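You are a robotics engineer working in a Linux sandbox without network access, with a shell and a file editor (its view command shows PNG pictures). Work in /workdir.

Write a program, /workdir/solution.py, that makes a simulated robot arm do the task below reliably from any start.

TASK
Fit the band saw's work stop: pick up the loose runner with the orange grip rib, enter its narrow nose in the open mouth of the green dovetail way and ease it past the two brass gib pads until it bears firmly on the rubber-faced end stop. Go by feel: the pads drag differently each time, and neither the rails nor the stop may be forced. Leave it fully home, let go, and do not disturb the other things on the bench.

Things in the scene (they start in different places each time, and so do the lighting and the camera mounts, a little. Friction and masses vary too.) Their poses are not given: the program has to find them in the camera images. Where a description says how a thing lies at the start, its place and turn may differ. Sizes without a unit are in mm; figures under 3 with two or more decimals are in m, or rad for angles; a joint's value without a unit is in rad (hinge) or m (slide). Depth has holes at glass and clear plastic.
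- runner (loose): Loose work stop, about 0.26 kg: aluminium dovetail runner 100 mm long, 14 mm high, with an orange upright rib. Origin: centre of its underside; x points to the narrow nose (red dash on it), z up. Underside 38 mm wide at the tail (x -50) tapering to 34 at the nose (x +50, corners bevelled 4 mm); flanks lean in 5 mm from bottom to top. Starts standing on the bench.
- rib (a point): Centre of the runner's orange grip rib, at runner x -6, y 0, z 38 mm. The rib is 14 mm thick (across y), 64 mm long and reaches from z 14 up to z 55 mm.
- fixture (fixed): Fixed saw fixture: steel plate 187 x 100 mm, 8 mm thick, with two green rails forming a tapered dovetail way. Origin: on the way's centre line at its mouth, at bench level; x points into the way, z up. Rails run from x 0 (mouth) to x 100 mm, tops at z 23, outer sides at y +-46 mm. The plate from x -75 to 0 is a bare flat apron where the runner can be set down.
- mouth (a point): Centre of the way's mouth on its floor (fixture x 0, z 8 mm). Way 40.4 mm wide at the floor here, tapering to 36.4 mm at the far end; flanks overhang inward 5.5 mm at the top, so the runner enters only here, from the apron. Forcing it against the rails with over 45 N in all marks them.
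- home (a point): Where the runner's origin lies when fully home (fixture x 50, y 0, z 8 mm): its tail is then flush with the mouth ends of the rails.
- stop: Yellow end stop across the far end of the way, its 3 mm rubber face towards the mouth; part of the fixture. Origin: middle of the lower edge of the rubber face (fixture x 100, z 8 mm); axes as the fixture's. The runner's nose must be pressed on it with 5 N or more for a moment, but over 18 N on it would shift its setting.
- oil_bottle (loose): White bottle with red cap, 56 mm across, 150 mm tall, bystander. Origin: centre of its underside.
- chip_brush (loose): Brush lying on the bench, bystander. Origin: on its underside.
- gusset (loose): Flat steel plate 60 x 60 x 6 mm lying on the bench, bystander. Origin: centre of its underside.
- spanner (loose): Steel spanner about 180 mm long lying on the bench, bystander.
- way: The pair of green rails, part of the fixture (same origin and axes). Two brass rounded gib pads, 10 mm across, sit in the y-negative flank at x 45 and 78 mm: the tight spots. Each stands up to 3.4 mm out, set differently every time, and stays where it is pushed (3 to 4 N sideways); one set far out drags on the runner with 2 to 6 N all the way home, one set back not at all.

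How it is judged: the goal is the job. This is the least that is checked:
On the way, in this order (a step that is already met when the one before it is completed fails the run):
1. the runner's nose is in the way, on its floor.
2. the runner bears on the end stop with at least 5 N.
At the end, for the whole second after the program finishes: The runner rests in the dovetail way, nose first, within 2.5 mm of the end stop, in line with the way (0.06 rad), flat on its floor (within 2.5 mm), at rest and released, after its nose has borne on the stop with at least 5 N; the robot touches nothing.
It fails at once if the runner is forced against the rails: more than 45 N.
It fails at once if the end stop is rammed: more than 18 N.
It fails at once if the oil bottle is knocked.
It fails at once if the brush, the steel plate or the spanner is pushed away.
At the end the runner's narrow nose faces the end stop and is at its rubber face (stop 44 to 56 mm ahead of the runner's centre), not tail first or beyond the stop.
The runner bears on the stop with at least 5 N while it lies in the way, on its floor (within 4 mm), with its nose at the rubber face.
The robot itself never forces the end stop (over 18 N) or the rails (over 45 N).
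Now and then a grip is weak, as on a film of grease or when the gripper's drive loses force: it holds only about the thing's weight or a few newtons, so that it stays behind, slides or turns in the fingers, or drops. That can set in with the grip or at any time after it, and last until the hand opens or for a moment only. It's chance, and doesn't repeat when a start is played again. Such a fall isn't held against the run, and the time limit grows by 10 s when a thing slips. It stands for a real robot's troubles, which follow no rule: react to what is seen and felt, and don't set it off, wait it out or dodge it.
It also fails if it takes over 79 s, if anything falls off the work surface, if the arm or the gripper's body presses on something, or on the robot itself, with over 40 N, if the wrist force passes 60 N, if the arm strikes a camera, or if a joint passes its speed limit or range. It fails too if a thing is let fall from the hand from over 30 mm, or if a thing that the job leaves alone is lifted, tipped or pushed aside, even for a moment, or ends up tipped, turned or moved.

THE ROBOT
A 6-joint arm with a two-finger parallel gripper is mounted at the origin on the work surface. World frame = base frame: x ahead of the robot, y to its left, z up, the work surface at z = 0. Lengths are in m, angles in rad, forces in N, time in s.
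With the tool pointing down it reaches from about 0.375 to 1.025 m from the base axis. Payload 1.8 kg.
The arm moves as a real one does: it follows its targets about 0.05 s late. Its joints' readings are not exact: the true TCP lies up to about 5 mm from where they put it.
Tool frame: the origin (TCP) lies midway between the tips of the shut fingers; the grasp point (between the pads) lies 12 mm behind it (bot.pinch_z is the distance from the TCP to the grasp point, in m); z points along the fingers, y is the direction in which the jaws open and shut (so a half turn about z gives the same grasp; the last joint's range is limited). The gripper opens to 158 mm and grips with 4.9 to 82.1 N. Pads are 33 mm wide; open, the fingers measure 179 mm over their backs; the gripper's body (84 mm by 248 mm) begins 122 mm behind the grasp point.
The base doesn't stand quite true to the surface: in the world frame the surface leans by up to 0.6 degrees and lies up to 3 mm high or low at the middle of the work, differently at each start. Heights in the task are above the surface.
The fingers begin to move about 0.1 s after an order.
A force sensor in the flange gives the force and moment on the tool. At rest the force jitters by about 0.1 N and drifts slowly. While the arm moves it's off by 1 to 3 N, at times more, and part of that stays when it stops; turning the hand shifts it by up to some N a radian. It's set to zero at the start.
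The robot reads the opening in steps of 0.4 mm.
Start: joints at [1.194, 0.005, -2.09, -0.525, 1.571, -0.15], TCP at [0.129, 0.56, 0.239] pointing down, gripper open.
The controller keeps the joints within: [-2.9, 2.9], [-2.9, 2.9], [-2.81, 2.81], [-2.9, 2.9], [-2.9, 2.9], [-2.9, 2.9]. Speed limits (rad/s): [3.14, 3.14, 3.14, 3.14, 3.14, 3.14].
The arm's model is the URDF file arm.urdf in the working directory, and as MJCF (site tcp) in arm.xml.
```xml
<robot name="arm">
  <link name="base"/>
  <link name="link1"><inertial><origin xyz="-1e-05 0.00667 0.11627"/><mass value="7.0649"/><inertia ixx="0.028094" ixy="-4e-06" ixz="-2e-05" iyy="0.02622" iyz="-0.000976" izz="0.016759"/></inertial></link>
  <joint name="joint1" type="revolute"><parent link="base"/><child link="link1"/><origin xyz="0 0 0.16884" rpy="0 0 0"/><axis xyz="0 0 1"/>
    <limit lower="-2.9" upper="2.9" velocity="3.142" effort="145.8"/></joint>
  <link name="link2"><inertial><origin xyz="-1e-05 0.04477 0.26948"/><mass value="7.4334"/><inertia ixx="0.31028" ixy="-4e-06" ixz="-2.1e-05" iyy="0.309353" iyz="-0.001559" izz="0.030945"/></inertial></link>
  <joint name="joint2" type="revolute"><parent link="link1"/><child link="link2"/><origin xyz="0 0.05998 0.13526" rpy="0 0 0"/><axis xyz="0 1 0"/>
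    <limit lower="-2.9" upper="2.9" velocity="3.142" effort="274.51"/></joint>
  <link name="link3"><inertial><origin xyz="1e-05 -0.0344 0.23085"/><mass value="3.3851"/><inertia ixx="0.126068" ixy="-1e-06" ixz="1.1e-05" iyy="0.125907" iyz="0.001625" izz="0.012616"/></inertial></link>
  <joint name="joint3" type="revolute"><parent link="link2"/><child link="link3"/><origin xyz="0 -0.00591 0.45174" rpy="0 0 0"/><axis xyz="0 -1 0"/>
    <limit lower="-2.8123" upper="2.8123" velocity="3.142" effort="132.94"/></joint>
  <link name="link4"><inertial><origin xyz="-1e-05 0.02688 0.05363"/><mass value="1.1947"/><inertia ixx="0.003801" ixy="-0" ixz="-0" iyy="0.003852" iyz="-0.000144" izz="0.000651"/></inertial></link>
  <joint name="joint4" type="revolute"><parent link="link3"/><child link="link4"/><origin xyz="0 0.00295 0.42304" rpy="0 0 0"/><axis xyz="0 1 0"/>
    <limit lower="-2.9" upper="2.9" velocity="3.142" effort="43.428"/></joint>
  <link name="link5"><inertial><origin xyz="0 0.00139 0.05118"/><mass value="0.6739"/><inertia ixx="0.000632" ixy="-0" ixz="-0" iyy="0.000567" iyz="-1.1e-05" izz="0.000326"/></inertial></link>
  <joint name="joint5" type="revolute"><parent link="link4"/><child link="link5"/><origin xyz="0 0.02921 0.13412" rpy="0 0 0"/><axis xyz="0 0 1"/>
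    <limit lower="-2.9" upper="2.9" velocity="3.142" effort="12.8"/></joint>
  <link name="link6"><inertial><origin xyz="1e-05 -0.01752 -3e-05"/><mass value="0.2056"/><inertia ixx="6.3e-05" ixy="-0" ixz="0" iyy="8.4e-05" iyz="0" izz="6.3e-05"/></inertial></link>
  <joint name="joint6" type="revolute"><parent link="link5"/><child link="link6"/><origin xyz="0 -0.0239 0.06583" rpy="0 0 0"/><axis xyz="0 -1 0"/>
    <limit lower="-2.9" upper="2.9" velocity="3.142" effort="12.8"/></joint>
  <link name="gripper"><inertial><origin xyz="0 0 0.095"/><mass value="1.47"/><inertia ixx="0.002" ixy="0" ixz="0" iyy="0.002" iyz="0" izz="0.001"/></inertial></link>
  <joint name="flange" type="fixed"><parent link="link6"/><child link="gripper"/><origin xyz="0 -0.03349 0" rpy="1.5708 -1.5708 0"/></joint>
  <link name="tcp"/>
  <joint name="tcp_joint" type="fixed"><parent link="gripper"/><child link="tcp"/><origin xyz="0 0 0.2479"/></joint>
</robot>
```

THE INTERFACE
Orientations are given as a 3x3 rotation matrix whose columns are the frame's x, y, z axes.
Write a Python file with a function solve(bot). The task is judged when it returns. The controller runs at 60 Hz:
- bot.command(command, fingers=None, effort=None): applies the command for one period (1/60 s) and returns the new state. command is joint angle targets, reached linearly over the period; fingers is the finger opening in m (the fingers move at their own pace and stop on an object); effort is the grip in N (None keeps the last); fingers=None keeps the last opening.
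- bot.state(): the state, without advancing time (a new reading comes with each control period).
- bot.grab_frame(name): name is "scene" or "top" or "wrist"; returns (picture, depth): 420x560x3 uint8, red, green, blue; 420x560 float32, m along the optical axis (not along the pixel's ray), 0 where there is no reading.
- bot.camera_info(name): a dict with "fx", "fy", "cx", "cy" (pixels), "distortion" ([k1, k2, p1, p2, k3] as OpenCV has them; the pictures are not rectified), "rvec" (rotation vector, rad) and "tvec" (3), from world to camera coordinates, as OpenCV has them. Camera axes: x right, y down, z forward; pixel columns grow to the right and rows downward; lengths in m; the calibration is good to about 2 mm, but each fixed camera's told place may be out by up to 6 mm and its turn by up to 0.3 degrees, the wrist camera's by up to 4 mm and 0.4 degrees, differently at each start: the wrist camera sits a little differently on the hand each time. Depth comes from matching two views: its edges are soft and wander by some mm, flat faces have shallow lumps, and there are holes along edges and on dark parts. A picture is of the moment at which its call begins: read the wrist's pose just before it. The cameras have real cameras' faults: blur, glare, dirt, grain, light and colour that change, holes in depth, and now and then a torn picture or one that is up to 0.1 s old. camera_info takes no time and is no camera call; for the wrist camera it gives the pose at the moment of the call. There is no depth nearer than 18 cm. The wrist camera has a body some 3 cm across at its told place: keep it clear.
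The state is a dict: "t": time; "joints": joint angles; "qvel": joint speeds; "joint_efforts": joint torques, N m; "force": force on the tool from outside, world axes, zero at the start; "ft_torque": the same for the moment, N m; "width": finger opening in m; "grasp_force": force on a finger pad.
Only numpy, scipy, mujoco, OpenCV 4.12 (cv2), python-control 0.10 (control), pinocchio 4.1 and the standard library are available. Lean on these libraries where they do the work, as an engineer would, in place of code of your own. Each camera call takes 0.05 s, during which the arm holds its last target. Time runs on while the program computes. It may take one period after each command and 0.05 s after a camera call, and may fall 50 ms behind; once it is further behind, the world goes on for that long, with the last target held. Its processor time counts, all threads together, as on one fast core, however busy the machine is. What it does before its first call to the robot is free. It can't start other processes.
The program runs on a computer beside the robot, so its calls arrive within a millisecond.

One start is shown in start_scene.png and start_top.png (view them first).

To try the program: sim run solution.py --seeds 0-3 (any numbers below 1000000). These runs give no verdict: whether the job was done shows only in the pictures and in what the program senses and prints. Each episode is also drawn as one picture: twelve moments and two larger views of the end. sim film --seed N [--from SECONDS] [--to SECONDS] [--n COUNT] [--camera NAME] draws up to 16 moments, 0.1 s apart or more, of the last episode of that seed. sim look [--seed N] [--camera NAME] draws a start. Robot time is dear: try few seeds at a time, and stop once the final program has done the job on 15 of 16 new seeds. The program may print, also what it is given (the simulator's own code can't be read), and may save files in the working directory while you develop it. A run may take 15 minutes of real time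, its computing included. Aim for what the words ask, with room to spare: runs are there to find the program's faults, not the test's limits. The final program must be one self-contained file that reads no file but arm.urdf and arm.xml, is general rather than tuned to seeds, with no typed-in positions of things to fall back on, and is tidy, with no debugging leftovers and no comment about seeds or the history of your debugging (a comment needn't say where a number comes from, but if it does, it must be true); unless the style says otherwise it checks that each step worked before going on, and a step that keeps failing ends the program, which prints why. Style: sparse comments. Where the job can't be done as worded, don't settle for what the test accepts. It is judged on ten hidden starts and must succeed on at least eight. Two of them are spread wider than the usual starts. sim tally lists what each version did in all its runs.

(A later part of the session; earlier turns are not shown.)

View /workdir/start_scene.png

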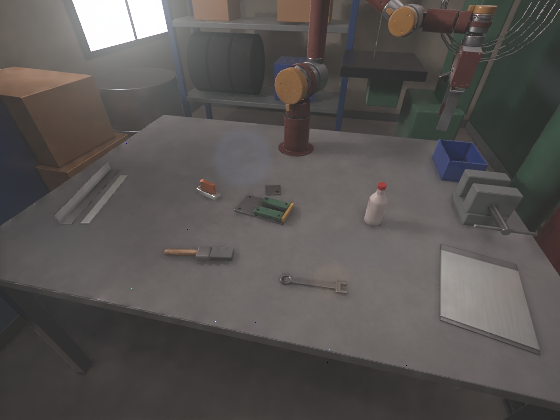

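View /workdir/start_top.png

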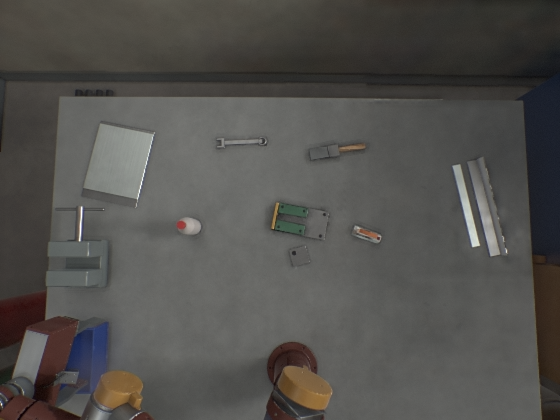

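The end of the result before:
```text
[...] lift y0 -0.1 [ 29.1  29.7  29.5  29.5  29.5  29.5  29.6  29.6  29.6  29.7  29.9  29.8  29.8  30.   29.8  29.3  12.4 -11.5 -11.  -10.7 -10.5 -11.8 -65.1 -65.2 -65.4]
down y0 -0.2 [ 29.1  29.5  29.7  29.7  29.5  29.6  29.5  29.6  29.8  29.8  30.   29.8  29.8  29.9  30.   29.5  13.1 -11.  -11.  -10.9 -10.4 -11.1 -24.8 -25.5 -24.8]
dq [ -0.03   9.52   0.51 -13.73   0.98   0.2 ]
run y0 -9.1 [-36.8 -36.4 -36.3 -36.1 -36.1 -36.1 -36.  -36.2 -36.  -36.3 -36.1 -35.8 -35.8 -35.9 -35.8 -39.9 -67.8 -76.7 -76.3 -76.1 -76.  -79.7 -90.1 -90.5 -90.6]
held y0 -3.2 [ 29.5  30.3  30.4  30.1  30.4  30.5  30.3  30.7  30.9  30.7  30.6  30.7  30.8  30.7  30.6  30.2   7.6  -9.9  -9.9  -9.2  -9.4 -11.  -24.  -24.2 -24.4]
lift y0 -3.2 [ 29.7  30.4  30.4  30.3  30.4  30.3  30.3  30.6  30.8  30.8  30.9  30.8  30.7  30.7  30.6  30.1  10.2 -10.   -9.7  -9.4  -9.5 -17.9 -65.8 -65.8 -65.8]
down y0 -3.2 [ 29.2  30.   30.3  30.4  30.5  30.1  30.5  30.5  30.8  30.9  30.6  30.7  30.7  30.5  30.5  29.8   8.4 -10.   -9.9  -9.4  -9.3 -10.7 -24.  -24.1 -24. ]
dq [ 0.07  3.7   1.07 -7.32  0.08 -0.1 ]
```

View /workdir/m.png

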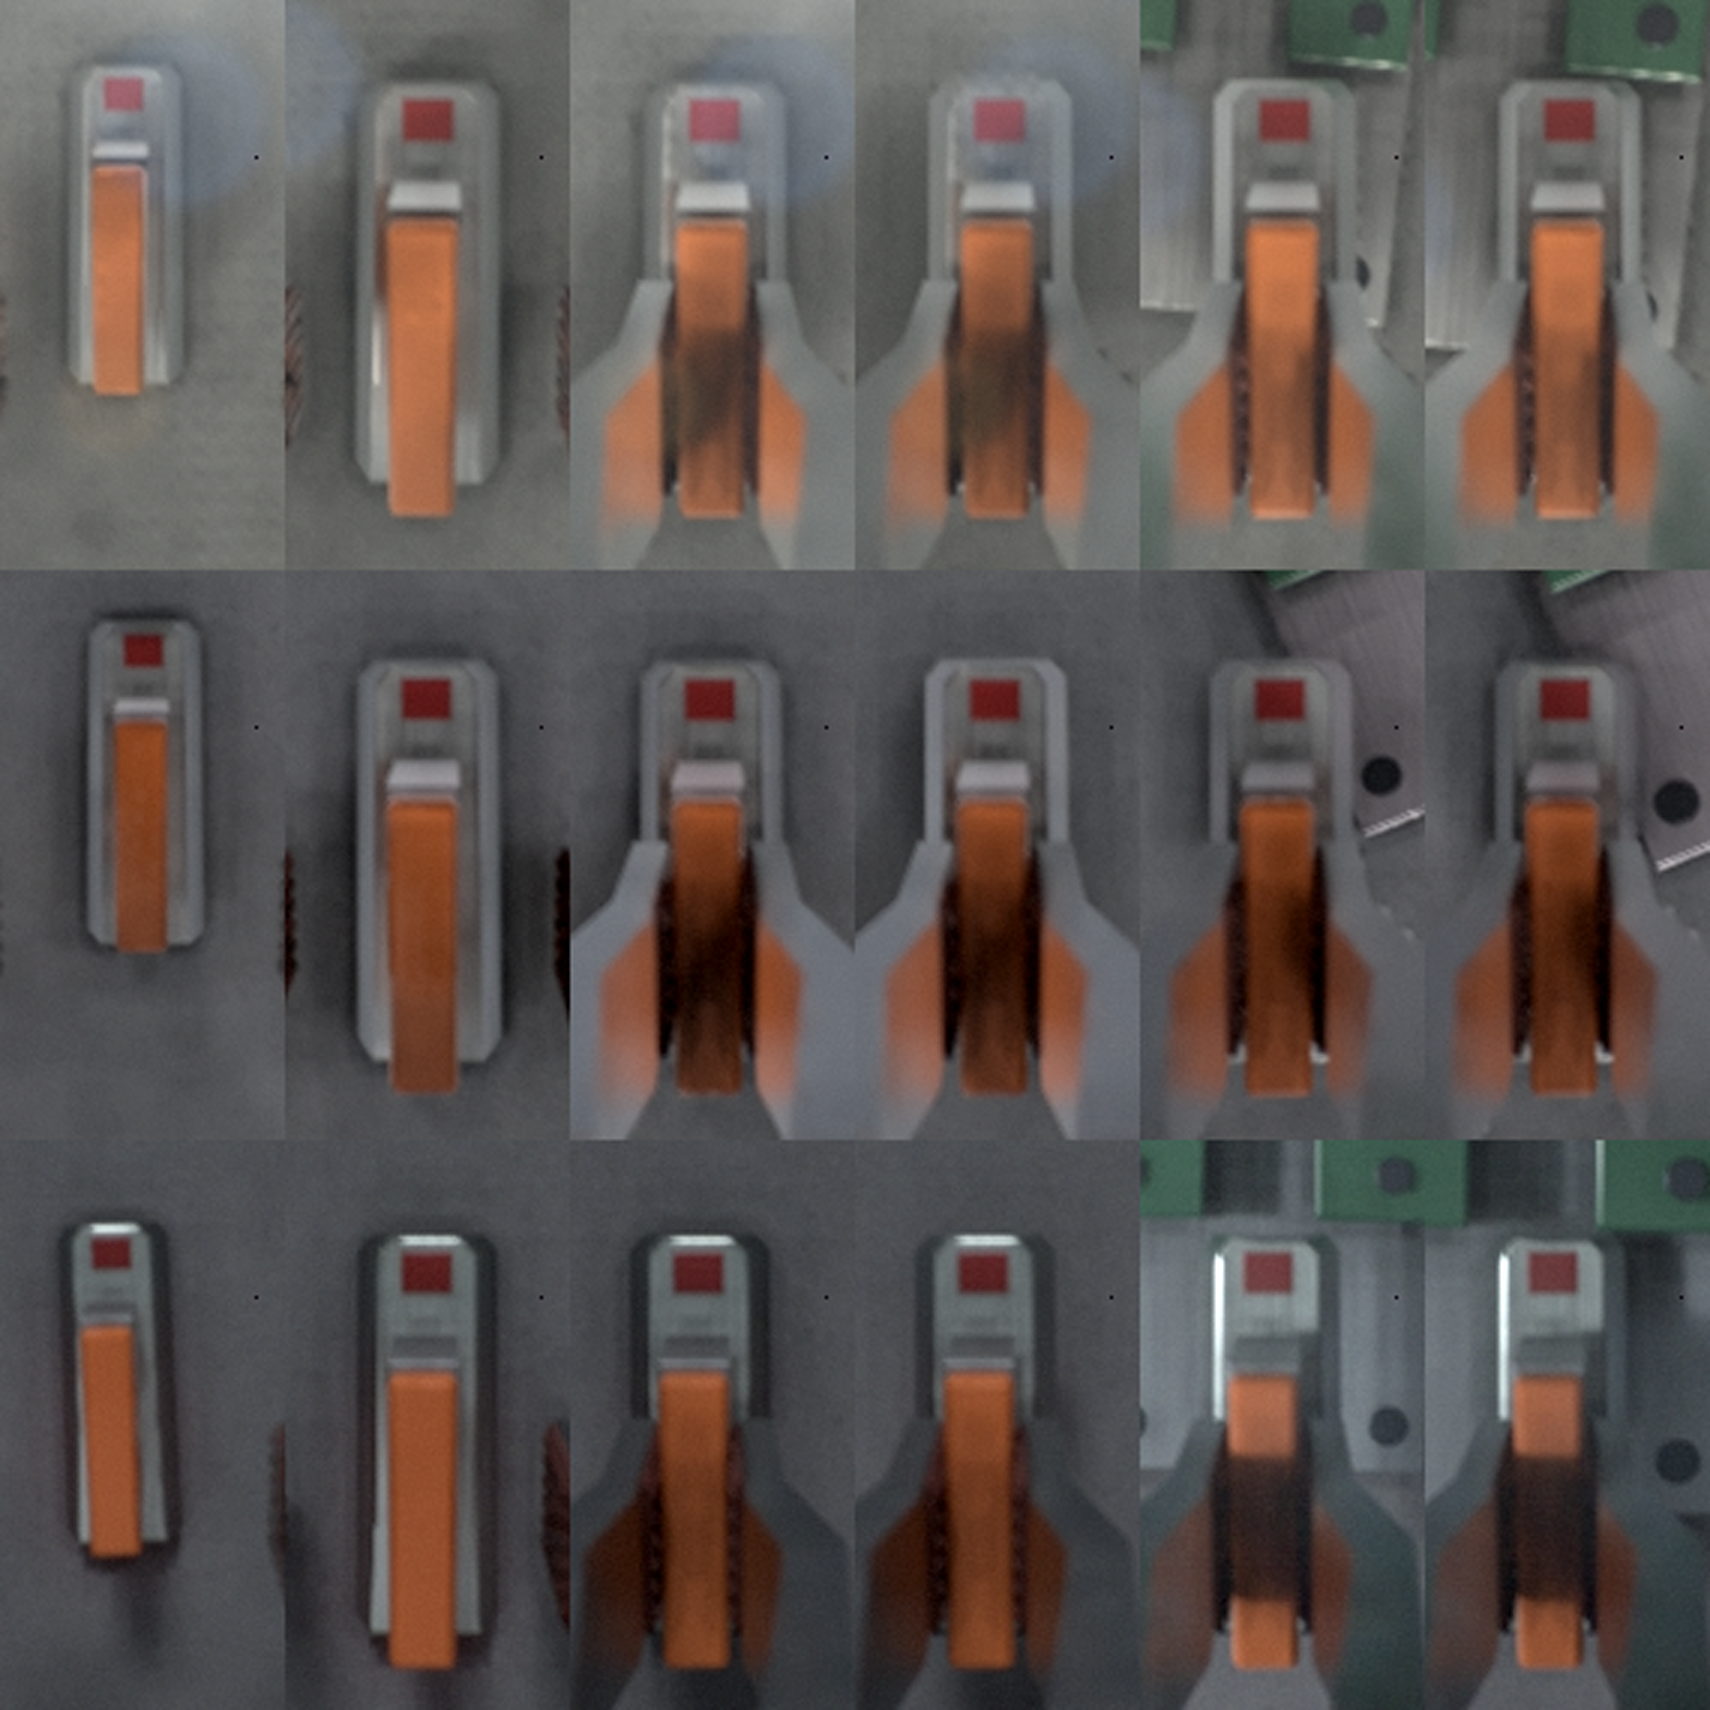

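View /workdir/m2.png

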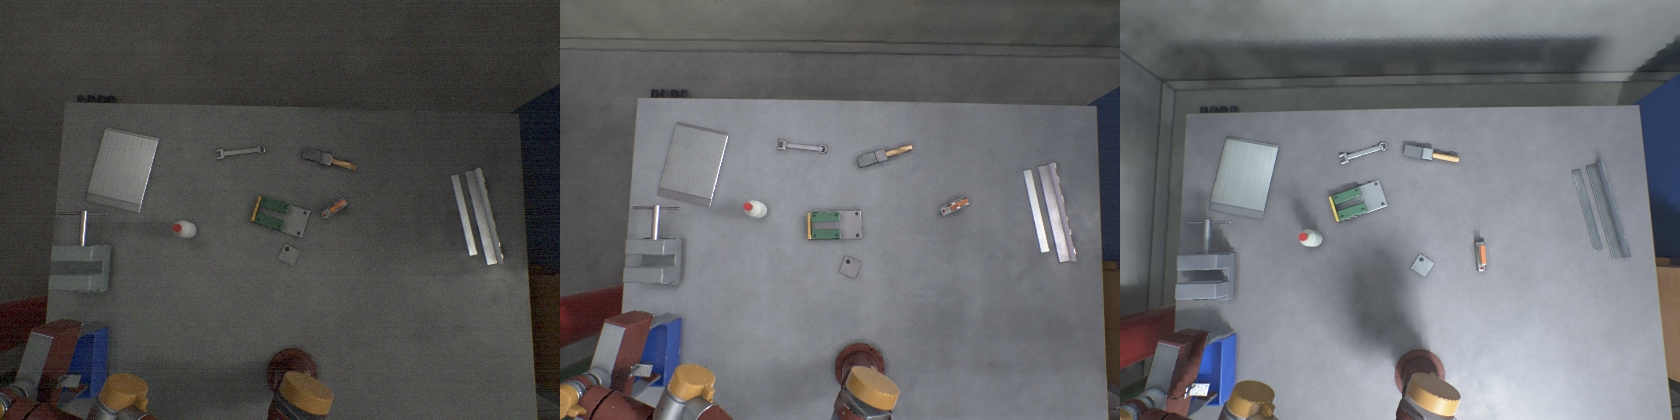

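```bash
cd /workdir; cat > solution.py <<'E'
"""Fit the band saw's work stop: pick up the runner and ease it along the dovetail way onto the end stop.

Poses are 4x4 matrices in the world frame as the robot's readings and the cameras' calibration give it.
"""
from collections import deque

import cv2
import mujoco
import numpy as np
from scipy.optimize import least_squares

cv2.setNumThreads(1)

DT = 1 / 60
UP = np.array([0.0, 0.0, 1.0])
JOINT_LIMITS = np.array([2.88, 2.88, 2.79, 2.88, 2.88, 2.88])
JOINT_SPEED = 2.2
TIME_LIMIT = 79.0

# Runner, in its own frame.
NOSE_X, DASH_X, RIB_X = 0.050, 0.041, -0.006
BODY_TOP, RIB_TOP, RIB_THICKNESS = 0.014, 0.055, 0.014
GRIP_X, GRIP_Z = -0.003, 0.027

# Fixture, in its own frame.
FLOOR, RAIL_TOP, RAIL_OUTER, WAY_LENGTH = 0.008, 0.023, 0.046, 0.100
HOME_X, ENTRY_X = 0.050, -0.057

OPENING, GRIP_FORCE = 0.055, 45.0
LOOK_HEIGHT, CARRY_CLEARANCE = 0.095, 0.035
SLIDE_SPEED, CREEP_SPEED, CREEP_LENGTH = 0.025, 0.004, 0.010
JAM_FORCE = 22.0


class Failure(Exception):
    """The job cannot go on."""


class Retry(Exception):
    """A step went wrong in a way that a fresh look and a fresh grip can mend."""


# ---------------------------------------------------------------- geometry

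def wrap(angle):
    return (angle + np.pi) % (2 * np.pi) - np.pi


def turn(rotvec):
    return cv2.Rodrigues(np.asarray(rotvec, float))[0]


def pose(position=(0, 0, 0), rotation=np.eye(3)):
    T = np.eye(4)
    T[:3, :3], T[:3, 3] = rotation, position
    return T


def apply(T, points):
    return np.asarray(points) @ T[:3, :3].T + T[:3, 3]


def local(T, points):
    return (np.asarray(points) - T[:3, 3]) @ T[:3, :3]


def relative(A, B):
    return np.linalg.solve(A, B)


def heading(T):
    return np.arctan2(T[1, 0], T[0, 0])


def pitch(T):
    return -np.arcsin(T[2, 0])


def standing(position, yaw, normal=UP):
    y = np.cross(normal, [np.cos(yaw), np.sin(yaw), 0])
    y /= np.linalg.norm(y)
    return pose(position, np.column_stack([np.cross(y, normal), y, normal]))


def raised(T, height):
    return pose(height * UP) @ T


def trimmed_fit(A, b, start, tolerances):
    """Linear least squares on the points within a shrinking tolerance of the fit."""
    x = np.asarray(start, float)
    for tolerance in tolerances:
        keep = np.abs(A @ x - b) < tolerance
        if keep.sum() < 30:
            return None, keep
        x = np.linalg.lstsq(A[keep], b[keep], rcond=None)[0]
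    return x, keep


FLIP = np.diag([1.0, -1.0, -1.0])


# ---------------------------------------------------------------- vision

class View:
    """A colour and depth picture with its points in the world and the bench's plane."""

    _rays = {}

    def __init__(self, info, rgb, depth):
        self.K = np.array([[info["fx"], 0, info["cx"]], [0, info["fy"], info["cy"]], [0, 0, 1]])
        self.distortion = np.asarray(info["distortion"], float)
        self.rvec, self.tvec = np.asarray(info["rvec"], float), np.asarray(info["tvec"], float)
        self.xyz = (self.rays(depth.shape) * depth[..., None] - self.tvec) @ turn(self.rvec)
        self.valid = depth > 0

        near = self.valid & (np.abs(self.xyz[..., 2]) < 0.03) & (self.xyz[..., 0] > 0.1)
        points, colours = self.xyz[::4, ::4][near[::4, ::4]], rgb[::4, ::4][near[::4, ::4]]
        plane = None
        if len(points) > 300:
            plane, on_bench = trimmed_fit(np.c_[points[:, :2], np.ones(len(points))], points[:, 2],
                                          [0, 0, np.median(points[:, 2])], (0.015, 0.007, 0.004, 0.003, 0.002))
        if plane is None:
            raise Retry("the bench is not in view")
        self.normal = np.r_[-plane[:2], 1] / np.hypot(np.hypot(*plane[:2]), 1)
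        self.height = self.xyz[..., 2] - self.xyz[..., :2] @ plane[:2] - plane[2]

        # The bench is grey, so it serves as the white balance.
        image = rgb.astype(np.float32) / np.maximum(np.median(colours[on_bench], axis=0), 1).astype(np.float32)
        r, g, b = cv2.split(cv2.GaussianBlur(image, (0, 0), 0.7))
        total = r + g + b + 0.2
        self.green = (2 * g - r - b) / total
        self.red = (r - 2 * g + b) / total
        self.warm = (r - b) / total

    def rays(self, shape):
        key = self.K.tobytes()
        if key not in self._rays:
            pixels = np.indices(shape, float)[::-1].reshape(2, -1).T.copy()
            flat = cv2.undistortPoints(pixels[:, None], self.K, self.distortion).reshape(*shape, 2)
            self._rays[key] = np.dstack([flat, np.ones(shape)])
        return self._rays[key]

    def sample(self, channel, points):
        """A channel's values at a 2-D array of world points; NaN outside the picture."""
        pixels = cv2.projectPoints(points.reshape(-1, 3), self.rvec, self.tvec, self.K, self.distortion)[0]
        pixels = pixels.reshape(*points.shape[:2], 2).astype(np.float32)
        return cv2.remap(channel, pixels, None, cv2.INTER_LINEAR, borderValue=np.nan)


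def blobs(mask, bridge=1):
    count, labels = cv2.connectedComponents(cv2.dilate(mask.astype(np.uint8), np.ones((bridge, bridge))))
    sizes = np.bincount(labels[mask], minlength=count)
    return [mask & (labels == i) for i in np.argsort(-sizes)[:12] if sizes[i] >= 12]


def footprint(points):
    """Centre, length, width and direction of the smallest rectangle round the points."""
    centre, (a, b), degrees = cv2.minAreaRect(points[:, :2].astype(np.float32))
    return np.array(centre), max(a, b), min(a, b), np.radians(degrees + (90 if b > a else 0))


def within_reach(view):
    radius = np.hypot(view.xyz[..., 0], view.xyz[..., 1])
    return view.valid & (radius > 0.25) & (radius < 1.05) & (view.xyz[..., 0] > 0.1)


def spot_fixture(view):
    """Rough fixture pose from its green rails and yellow stop, or None."""
    low = within_reach(view) & (view.height > 0.010) & (view.height < 0.045)
    bridge = int(0.045 * view.K[0, 0] / np.linalg.norm(view.xyz[low].mean(0) + view.tvec @ turn(view.rvec)))
    for rails in blobs(low & (view.green > 0.13) & (view.warm < 0.08), bridge):
        points = view.xyz[rails]
        centre, length, width, yaw = footprint(points)
        if not (0.07 < width and length < 0.14):
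            continue
        stop = view.xyz[low & (view.warm > 0.17) & (view.green > 0)][:, :2] - centre
        stop = stop[np.linalg.norm(stop, axis=1) < 0.08]
        if len(stop) < 8:
            continue
        towards = np.arctan2(*stop.mean(0)[::-1])
        yaw = towards + wrap(4 * (yaw - towards)) / 4
        middle = standing(np.r_[centre, np.median(points[:, 2])], yaw, view.normal)
        return middle @ pose((-WAY_LENGTH / 2, 0, -RAIL_TOP))
    return None


def rail_edges():
    """Points on the outline of the rails' tops, and the outward normals there."""
    rows = []
    for side in (-1, 1):
        for x in np.arange(0.008, 0.095, 0.007):
            rows += [(x, side * RAIL_OUTER, 0, side), (x, side * (0.0147 - 0.02 * x), 0, -side)]
        rows += [(0, side * y, -1, 0) for y in np.arange(0.020, 0.042, 0.004)]
    rows = np.array(rows)
    return np.c_[rows[:, :2], np.full(len(rows), RAIL_TOP)], np.c_[rows[:, 2:], np.zeros(len(rows))]


def fit_fixture(view, guess):
    """Refine the fixture's pose on the edges of its rails in a close view, or None."""
    edges, normals = rail_edges()
    tangents = np.cross(UP, normals)
    T = standing(guess[:3, 3], heading(guess), view.normal)
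    green = view.xyz[view.valid & (view.green > 0.08)]
    for reach in (0.007, 0.004, 0.003):
        p = local(T, green)
        tops = p[(np.abs(p[:, 0] - 0.05) < 0.045) & (np.abs(np.abs(p[:, 1]) - 0.031) < 0.01), 2]
        if len(tops) < 500:
            return None
        T = T @ pose((0, 0, np.median(tops) - RAIL_TOP))

        steps = np.linspace(-reach, reach, 29)
        lines = edges[:, None] + normals[:, None] * steps[:, None]
        profiles = np.mean([view.sample(view.green, apply(T, lines + s * tangents[:, None]))
                            for s in (-0.002, 0, 0.002)], axis=0)
        fall = np.nan_to_num(-np.diff(profiles, axis=1))
        weight = np.maximum(fall - 0.4 * fall.max(1, keepdims=True), 0) + 1e-12
        offset = weight @ (steps[1:] + steps[:-1]) / 2 / weight.sum(1)
        seen = profiles[:, 0] - profiles[:, -1] > 0.05
        if seen.sum() < 25 or (seen & (normals[:, 0] < 0)).sum() < 4:
            return None

        # Unknowns: shift in x and y, turn, and an even growth of the outline by blur.
        J = np.c_[normals[:, :2], np.cross(edges, normals)[:, 2], np.ones(len(edges))][seen]
        fit = least_squares(lambda v: 1000 * (J @ v - offset[seen]), np.zeros(4), lambda v: 1000 * J,
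                            loss="soft_l1", f_scale=0.3, x_scale="jac")
        T = T @ pose((*fit.x[:2], 0), turn(fit.x[2] * UP))
    return T if np.median(np.abs(fit.fun)) < 0.6 else None


def spot_ribs(view):
    """Rough poses (either way round) of orange things with the rib's height and size."""
    tall = within_reach(view) & (view.height > 0.036) & (view.height < 0.078)
    tall = cv2.morphologyEx(tall.astype(np.uint8), cv2.MORPH_OPEN, np.ones((2, 2))) > 0
    found = []
    for rib in blobs(tall & (cv2.dilate(view.warm, np.ones((5, 5))) > 0.12), bridge=5):
        points = view.xyz[rib]
        centre, length, width, yaw = footprint(points)
        if 0.035 < length < 0.09 and width < 0.035 and np.percentile(view.warm[rib], 75) > 0.12:
            top = np.r_[centre, np.percentile(points[:, 2], 60)]
            found += [standing(top, yaw + flip, view.normal) @ pose((-RIB_X, 0, -RIB_TOP)) for flip in (0, np.pi)]
    return found


def find_dash(view, T):
    """The red dash's (x, y) in the frame T, or None."""
    x, y = np.meshgrid(DASH_X + np.arange(-20, 20.1, 0.5) / 1000, np.arange(-16, 16.1, 0.5) / 1000)
    red = np.nan_to_num(view.sample(view.red, apply(T, np.dstack([x, y, np.full_like(x, BODY_TOP)]))))
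    inner = cv2.blur(red, (15, 15))
    peak = np.unravel_index(np.argmax(inner - cv2.blur(red, (41, 41))), red.shape)
    around = np.hypot(x - x[peak], y - y[peak]) < 0.012
    ground = np.percentile(red[around], 35)
    dash = around & (red > (inner[peak] + ground) / 2)
    if inner[peak] - ground < 0.06 or not 60 < dash.sum() * 0.25 < 190:
        return None
    return np.array([x[dash].mean(), y[dash].mean()])


def fit_runner(view, guess, held=False):
    """Refine the runner's pose from the dash and the rib's top, or None. A held one keeps its heading."""
    T = guess
    points = view.xyz[view.valid & (view.height > 0.025)]
    for _ in range(2):
        dash = find_dash(view, T)
        if dash is None:
            return None
        yaw = 0.0 if held else np.arctan2(dash[1], dash[0] - RIB_X)
        T = T @ pose((*dash, 0), turn(yaw * UP)) @ pose((-DASH_X, 0, 0))

        p = local(T, points)
        p = p[(np.abs(p[:, 0] - RIB_X) < 0.027) & (np.abs(p[:, 1]) < 0.004) & (np.abs(p[:, 2] - RIB_TOP) < 0.02)]
        if len(p) < 100:
            return None
        line, on_top = trimmed_fit(np.c_[p[:, 0], np.ones(len(p))], p[:, 2], [0, np.median(p[:, 2])],
                                   (0.012, 0.004, 0.0015, 0.001))
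        if line is None or on_top.mean() < 0.6 or np.ptp(p[on_top, 0]) < 0.04:
            return None
        T = T @ pose((0, 0, line[1]), turn([0, -np.arctan(line[0]), 0])) @ pose((0, 0, -RIB_TOP))
    dash = find_dash(view, T)
    return None if dash is None else T @ pose((dash[0] - DASH_X, dash[1], 0))


def find_runner(view):
    fits = (fit_runner(view, guess) for guess in spot_ribs(view))
    return next((T for T in fits if T is not None), None)


# ---------------------------------------------------------------- motion

class Arm:
    def __init__(self, bot):
        self.model = mujoco.MjModel.from_xml_path("arm.xml")
        self.data = mujoco.MjData(self.model)
        self.bot = bot
        self.state = bot.state()
        self.q = np.array(self.state["joints"])
        self.target = self.fk(self.q)
        self.forces = deque([self.state["force"]], maxlen=30)

    def fk(self, q):
        self.data.qpos[:] = q
        mujoco.mj_kinematics(self.model, self.data)
        return pose(self.data.site_xpos[0], self.data.site_xmat[0].reshape(3, 3))

    def ik(self, T, q):
        q, J = q.copy(), np.zeros((6, 6))
        for _ in range(50):
            now = self.fk(q)
            spin = np.cross(now[:3, :3].T, T[:3, :3].T).sum(0) / 2
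            error = np.r_[T[:3, 3] - now[:3, 3], spin]
            if np.abs(error).max() < 1e-6:
                return q
            mujoco.mj_comPos(self.model, self.data)
            mujoco.mj_jacSite(self.model, self.data, J[:3], J[3:], 0)
            dq = np.linalg.solve(J.T @ J + 1e-6 * np.eye(6), J.T @ error)
            q += dq * min(1.0, 0.3 / np.abs(dq).max())
        raise Failure("a pose is out of reach")

    def tool(self):
        return self.fk(self.state["joints"])

    def force(self, periods=4):
        return np.mean(list(self.forces)[-periods:], axis=0)

    def step(self, T=None, **grip):
        if T is not None:
            q = self.ik(T, self.q)
            if (np.abs(q) > JOINT_LIMITS + 0.01).any():
                raise Failure("a pose is beyond a joint's range")
            self.q, self.target = q, T
        self.state = self.bot.command(self.q, **grip)
        self.forces.append(self.state["force"])

    def hold(self, seconds, **grip):
        for _ in range(round(seconds / DT)):
            self.step(**grip)

    def wrist_angle(self, T):
        """The last joint's angle at the pose T, in [-pi, pi)."""
        swing = np.arctan2(T[1, 3], T[0, 3]) - np.arctan2(self.target[1, 3], self.target[0, 3])
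        q = self.q + np.array([swing, 0, 0, 0, 0, swing - wrap(heading(T) - heading(self.target))])
        return wrap(self.ik(T, q)[5])

    def reachable(self, T):
        """T, turned about the fingers if need be to lie within the last joint's range."""
        angle, limit = self.wrist_angle(T), JOINT_LIMITS[5] - 0.02
        return T @ pose(rotation=turn((np.clip(angle, -limit, limit) - angle) * UP))

    def move(self, T, speed=0.5, check=None):
        """A smooth move, straight in cylindrical coordinates; speed is the peak speed."""
        start = self.target
        a, b = (np.array([np.hypot(*X[:2, 3]), np.arctan2(X[1, 3], X[0, 3]), X[2, 3]]) for X in (start, T))
        twist = self.wrist_angle(T) - self.q[5]
        yaw = wrap(heading(T) - heading(start))
        yaw += 2 * np.pi * np.round((b[1] - a[1] - twist - yaw) / (2 * np.pi))
        tilt = cv2.Rodrigues((turn(yaw * UP) @ start[:3, :3]).T @ T[:3, :3])[0].ravel()
        distance = np.linalg.norm((b - a) * [1, max(a[0], b[0]), 1])
        seconds = max(1.875 * distance / speed, 1.875 * abs(twist) / JOINT_SPEED,
                      2.2 * np.sqrt(distance), 4 * np.linalg.norm(tilt), 0.25)
        for s in np.linspace(0, 1, round(seconds / DT) + 1)[1:]:
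            s = s**3 * (10 - 15 * s + 6 * s * s)
            radius, azimuth, z = a + s * (b - a)
            self.step(pose((radius * np.cos(azimuth), radius * np.sin(azimuth), z),
                           turn(s * yaw * UP) @ start[:3, :3] @ turn(s * tilt)))
            if check:
                check()

    def look(self, camera="wrist"):
        """The median of three pictures, taken at rest."""
        self.hold(0.25)
        info = self.bot.camera_info(camera)
        frames = [self.bot.grab_frame(camera) for _ in range(3)]
        rgb, depth = (np.maximum(np.minimum(a, b), np.minimum(np.maximum(a, b), c)) for a, b, c in zip(*frames))
        return View(info, rgb, depth)


# ---------------------------------------------------------------- the job

class Job:
    def __init__(self, bot):
        self.arm = Arm(bot)
        self.fixture = None
        self.runner = None
        self.planned_grip = np.linalg.inv(pose((GRIP_X, 0, GRIP_Z), FLIP))
        self.grip = None  # the runner's pose in the tool frame, while it is held
        self.aloft = False
        self.pressed = False

    def say(self, text):
        print(f"[{self.arm.state['t']:5.1f} s] {text}")

    def hover(self, T, height):
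        """The upright tool pose at a height above the frame T."""
        return self.arm.reachable(raised(standing(T[:3, 3], heading(T)) @ pose(rotation=FLIP), height))

    def tool_for(self, x, y=0.0, z=0.0):
        """The tool pose that puts the held runner at (x, y) in the fixture, z above its floor."""
        return self.fixture @ pose((x, y, FLOOR + z)) @ np.linalg.inv(self.grip)

    def held_position(self):
        return local(self.fixture, (self.arm.tool() @ self.grip)[:3, 3]) - FLOOR * UP

    def in_way(self):
        T = relative(self.fixture, self.runner)
        nose = apply(T, (NOSE_X, 0, 0))
        return 0 < nose[0] < WAY_LENGTH + 0.005 and abs(nose[1]) < 0.006 and abs(nose[2] - FLOOR) < 0.004 \
            and abs(heading(T)) < 0.2

    def survey(self, spot, what):
        for camera in ("top", "top", "scene", "top", "scene"):
            found = spot(self.arm.look(camera))
            if found is not None:
                return found
        raise Failure(f"the fixed cameras do not show the {what}")

    def survey_runner(self):
        rib = self.survey(lambda view: next(iter(spot_ribs(view)), None), "runner")
        self.runner = standing(rib[:3, 3], heading(self.fixture))

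    def locate_fixture(self):
        for shift in (-0.02, -0.05, 0.01):
            self.arm.move(self.hover(self.fixture @ pose((shift, 0, 0)), self.arm.target[2, 3] - self.fixture[2, 3]), 0.7)
            self.arm.move(self.hover(self.fixture @ pose((shift, 0, 0)), LOOK_HEIGHT))
            view = self.arm.look()
            guess = spot_fixture(view)
            found = fit_fixture(view, self.fixture if guess is None else guess)
            if found is not None:
                self.fixture = found
                return
        raise Failure("the wrist camera does not show the rails")

    def refit_fixture(self, view):
        found = fit_fixture(view, self.fixture)
        if found is not None:
            self.fixture = found
        return found is not None

    def locate_runner(self):
        """Look from above the runner, with the hand turned its way."""
        for attempt in range(4):
            above = self.hover(self.runner, LOOK_HEIGHT + 0.03 * (attempt > 1))
            self.arm.move(above)
            view = self.arm.look()
            found = find_runner(view)
            if found is None:
                self.say("the runner is not where it was expected")
                self.stand_clear()
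                self.survey_runner()
                continue
            self.runner = found
            error = relative(above, self.hover(found, LOOK_HEIGHT))
            if abs(heading(error)) < 0.3 and np.hypot(*error[:2, 3]) < 0.02:
                return view
        raise Failure("cannot find the runner standing upright")

    def stand_clear(self):
        """Swing the arm out of the top camera's view of the place below it."""
        x, y, z = self.arm.target[:3, 3]
        self.arm.move(raised(self.arm.target, 0.24 - z))
        self.arm.move(pose(rotation=turn((np.sign(y) * -0.7) * UP)) @ self.arm.target, 0.7)

    def check_grip(self):
        if self.arm.state["width"] < RIB_THICKNESS - 0.004:
            raise Retry("the runner has left the fingers")

    def measure_grip(self, view=None):
        """Update the runner's pose in the hand and return how far it has moved there."""
        for _ in range(2):
            self.check_grip()
            view = view or self.arm.look()
            tool = self.arm.tool()
            found = fit_runner(view, tool @ self.grip, held=True)
            if found is not None:
                before, self.grip, self.runner = self.grip, relative(tool, found), found
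                ends = [(NOSE_X, 0, 0), (-NOSE_X, 0, 0)]
                return np.linalg.norm(apply(self.grip, ends) - apply(before, ends), axis=1).max()
            view = None
        raise Retry("the runner is not seen in the fingers")

    def confirm_grip(self, tolerance=0.002, view=None):
        moved = self.measure_grip(view)
        if moved > tolerance:
            raise Retry(f"the runner has slipped {1000 * moved:.1f} mm in the fingers")

    def grasp(self):
        arm = self.arm
        T = arm.reachable(self.runner @ np.linalg.inv(self.planned_grip))
        arm.move(T @ pose((0, 0, -0.04)), 0.25)
        rest = arm.force()

        def guard():
            if (arm.force() - rest)[2] > 15:
                raise Retry("the fingers met something on the way down")

        arm.move(T, 0.12, guard)
        self.grip = self.planned_grip
        arm.step(fingers=0.0, effort=GRIP_FORCE)
        widths = deque(maxlen=8)
        for _ in range(120):
            arm.step()
            widths.append(arm.state["width"])
            if len(widths) == 8 and widths[-1] < OPENING / 2 and np.ptp(widths) < 0.0005:
                break
        if abs(arm.state["width"] - RIB_THICKNESS) > 0.003:
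            raise Retry("the fingers did not close on the rib")
        self.measure_grip()
        # The fingers centre the rib, so the offset seen is the camera's own: allow for it in later grips.
        self.planned_grip = self.planned_grip.copy()
        self.planned_grip[1, 3] = self.grip[1, 3]

    def carry_to_mouth(self):
        arm = self.arm
        start = arm.target
        goal = self.tool_for(ENTRY_X, z=CARRY_CLEARANCE - FLOOR)
        self.aloft = True
        arm.move(raised(start, max(goal[2, 3] - start[2, 3], 0.02)), 0.12, self.check_grip)
        self.confirm_grip()
        arm.move(self.tool_for(ENTRY_X, z=CARRY_CLEARANCE - FLOOR), 0.25, self.check_grip)
        view = arm.look()
        self.confirm_grip(view=view)
        self.refit_fixture(view)
        arm.move(self.tool_for(ENTRY_X, z=0.004), 0.1, self.check_grip)
        view = arm.look()
        self.confirm_grip(view=view)
        if not self.refit_fixture(view):
            raise Retry("the mouth is not seen clearly")
        arm.move(self.tool_for(ENTRY_X, z=0.0025), 0.1)
        arm.hold(0.25)

    def touch_down(self):
        """Lower the runner onto the apron; returns the force's zero."""
        arm = self.arm
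        zero = arm.force(10)
        for z in np.arange(0.0025, -0.003, -0.004 * DT):
            arm.step(self.tool_for(ENTRY_X, z=z))
            self.check_grip()
            if (arm.force() - zero)[2] > 3.5:
                self.aloft = False
                return zero
        raise Retry("the apron was not felt")

    def slide(self, zero, goal, speed):
        """Move along the way, yielding sideways and riding lightly on the floor; yields the push in N."""
        arm = self.arm
        x, y, z = local(self.fixture, (arm.target @ self.grip)[:3, 3]) - FLOOR * UP
        v = 0.0
        while abs(goal - x) > 1e-5:
            v = min(speed, v + 0.08 * DT, np.sqrt(0.16 * abs(goal - x)))
            x += np.clip(goal - x, -v * DT, v * DT)
            f = (arm.force() - zero) @ self.fixture[:3, :3]
            y += DT * 0.0004 * (f[1] - np.clip(f[1], -2.0, 2.0))
            z += DT * 0.0003 * (f[2] - np.clip(f[2], 1.5, 4.0))
            z = max(z, -0.003)
            arm.step(self.tool_for(x, y, z))
            self.check_grip()
            if abs(f[0]) > JAM_FORCE or np.hypot(f[1], f[2]) > JAM_FORCE:
                arm.move(self.tool_for(x - np.sign(goal - x) * 0.006, y, z), 0.04)
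                raise Retry("the runner binds in the way")
            yield -f[0]

    def ease_in(self, zero):
        """Bring the nose past both gib pads to just short of the stop."""
        goal = HOME_X - CREEP_LENGTH
        for x in (-0.015, 0.020):
            if self.held_position()[0] < x - 0.01:
                list(self.slide(zero, x, SLIDE_SPEED))
                self.confirm_grip()
        list(self.slide(zero, goal, SLIDE_SPEED))
        self.confirm_grip()

    def press(self, zero):
        """Creep onto the stop until the push exceeds the pads' drag by a safe margin."""
        arm = self.arm
        drags = []
        for push in self.slide(zero, HOME_X + 0.014, CREEP_SPEED):
            gap = HOME_X - self.held_position()[0]
            if gap > 0.0025 or len(drags) < 10:
                drags.append(push)
                continue
            drag = np.mean(drags[-40:])
            if push - drag > np.clip(15.0 - drag, 7.5, 9.5):
                break
            if gap < -0.005:
                raise Retry("the stop was not felt")
        else:
            raise Retry("the stop was not felt")
        arm.hold(0.2)
        peak = -(arm.force(8) - zero) @ self.fixture[:3, 0]
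        for push in self.slide(zero, HOME_X - 0.002, 0.01):
            if push < 3.0:
                break
        self.confirm_grip(0.001)
        self.say(f"pressed the stop with about {peak - drag:.1f} N over a drag of {drag:.1f} N")
        self.pressed = True

    def set_down(self):
        """Lower a runner that may still hang in the fingers until it bears on what is below."""
        arm = self.arm
        arm.hold(0.3)
        if arm.state["width"] > RIB_THICKNESS - 0.004:
            rest = arm.force(10)
            while arm.target[2, 3] > self.fixture[2, 3] + GRIP_Z - 0.002 and (arm.force() - rest)[2] < 5:
                arm.step(raised(arm.target, -0.02 * DT))

    def release(self):
        arm = self.arm
        if self.aloft:
            self.set_down()
        if self.grip is not None:
            self.runner = standing((arm.tool() @ self.grip)[:3, 3], heading(arm.target))
        self.grip, self.aloft = None, False
        arm.step(fingers=OPENING)
        for _ in range(90):
            arm.step()
            if arm.state["width"] > OPENING - 0.01:
                break
        arm.move(raised(arm.target, max(self.fixture[2, 3] + LOOK_HEIGHT + FLOOR - arm.target[2, 3], 0)), 0.25)

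    def is_home(self):
        T = relative(self.fixture, self.runner)
        error = T[:3, 3] - (HOME_X, 0, FLOOR)
        self.say(f"runner {np.round(1000 * error, 1)} mm and {heading(T):.3f} rad from home")
        return abs(error[0]) < 0.0015 and abs(error[2]) < 0.002 and abs(heading(T)) < 0.05

    def run(self):
        arm = self.arm
        self.fixture = self.survey(spot_fixture, "fixture")
        self.survey_runner()
        arm.step(fingers=OPENING)
        self.locate_fixture()
        for _ in range(7):
            view = self.locate_runner()
            entered = self.in_way()
            if entered:
                self.refit_fixture(view)
                if self.pressed and self.is_home():
                    return
            if arm.state["t"] > TIME_LIMIT + 10:
                break
            try:
                self.pressed = False
                self.grasp()
                if entered:
                    arm.hold(0.2)
                    zero = arm.force(10) - 2.5 * UP
                else:
                    self.carry_to_mouth()
                    zero = self.touch_down()
                self.ease_in(zero)
                self.press(zero)
            except Retry as trouble:
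                self.say(f"{trouble}; gripping afresh")
            self.release()
        raise Failure("the runner could not be brought home")


def solve(bot):
    job = Job(bot)
    try:
        job.run()
        job.say("the runner is home")
    except (Failure, Retry) as reason:
        job.say(f"stopped: {reason}")
E
cat > dev/t1.py <<'E'
import pickle,glob,sys,time
sys.path.insert(0,'.'); from solution import *
np.set_printoptions(suppress=True,linewidth=200,precision=2)
def s(T): return None if T is None else '%s yaw %.2f pitch %.2f'%(T[:3,3]*1e3,np.degrees(heading(T)),np.degrees(pitch(T)))
G=np.linalg.inv(pose((RIB_X,0,GRIP_Z),FLIP))
for f in sorted(glob.glob('data/ex_*')):
    o=pickle.load(open(f,'rb')); V=lambda k:View(*o[k][:3])
    v=V('top'); print(f,'top',s(spot_fixture(v)),[s(t) for t in spot_ribs(v)])
    t0=time.time(); v=V('fix'); t1=time.time(); g=spot_fixture(v); t2=time.time(); F=fit_fixture(v,g); print('fix',s(g),'|',s(F),t1-t0,t2-t1,time.time()-t2)
    for k in ('apron','apron2','down'): print(k,s(fit_fixture(V(k),F)))
    v=V('run'); t0=time.time(); print('run',[s(t) for t in spot_ribs(v)],s(find_runner(v)),time.time()-t0, [find_dash(v,t) for t in spot_ribs(v)]  )
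    print([None if find_dash(v,t) is None else find_dash(v,t)*1e3 for t in spot_ribs(v)])
    for k in ('pre','held','lift','apron','apron2','down'):
        T=pose(*o[k][3]); v=V(k); r=fit_runner(v,T@G,True); print(k,s(None if r is None else relative(T@G,r)))
        if k=='pre':
            xs=np.arange(-.05,.06,.00025); rr=r
            w=v.sample(v.warm,apply(rr,np.c_[xs,0*xs,0*xs+RIB_TOP])[None])[0]; d=np.diff(w); print('  rib ends',xs[np.argmax(d[:100])]*1e3+.125,xs[260+np.argmin(d[260:330])]*1e3+.125)
E
python3 dev/t1.py
```

```text
data/ex_170900.pkl top [539.65  33.21   0.17] yaw 71.88 pitch -0.51 []
Traceback (most recent call last):
  File "/workdir/dev/t1.py", line 9, in <module>
    t0=time.time(); v=V('fix'); t1=time.time(); g=spot_fixture(v); t2=time.time(); F=fit_fixture(v,g); print('fix',s(g),'|',s(F),t1-t0,t2-t1,time.time()-t2)
                                                                                     ~~~~~~~~~~~^^^^^
  File "/workdir/solution.py", line 203, in fit_fixture
    T = standing(guess[:3, 3], heading(guess), view.normal)
                 ~~~~~^^^^^^^
TypeError: 'NoneType' object is not subscriptable
```

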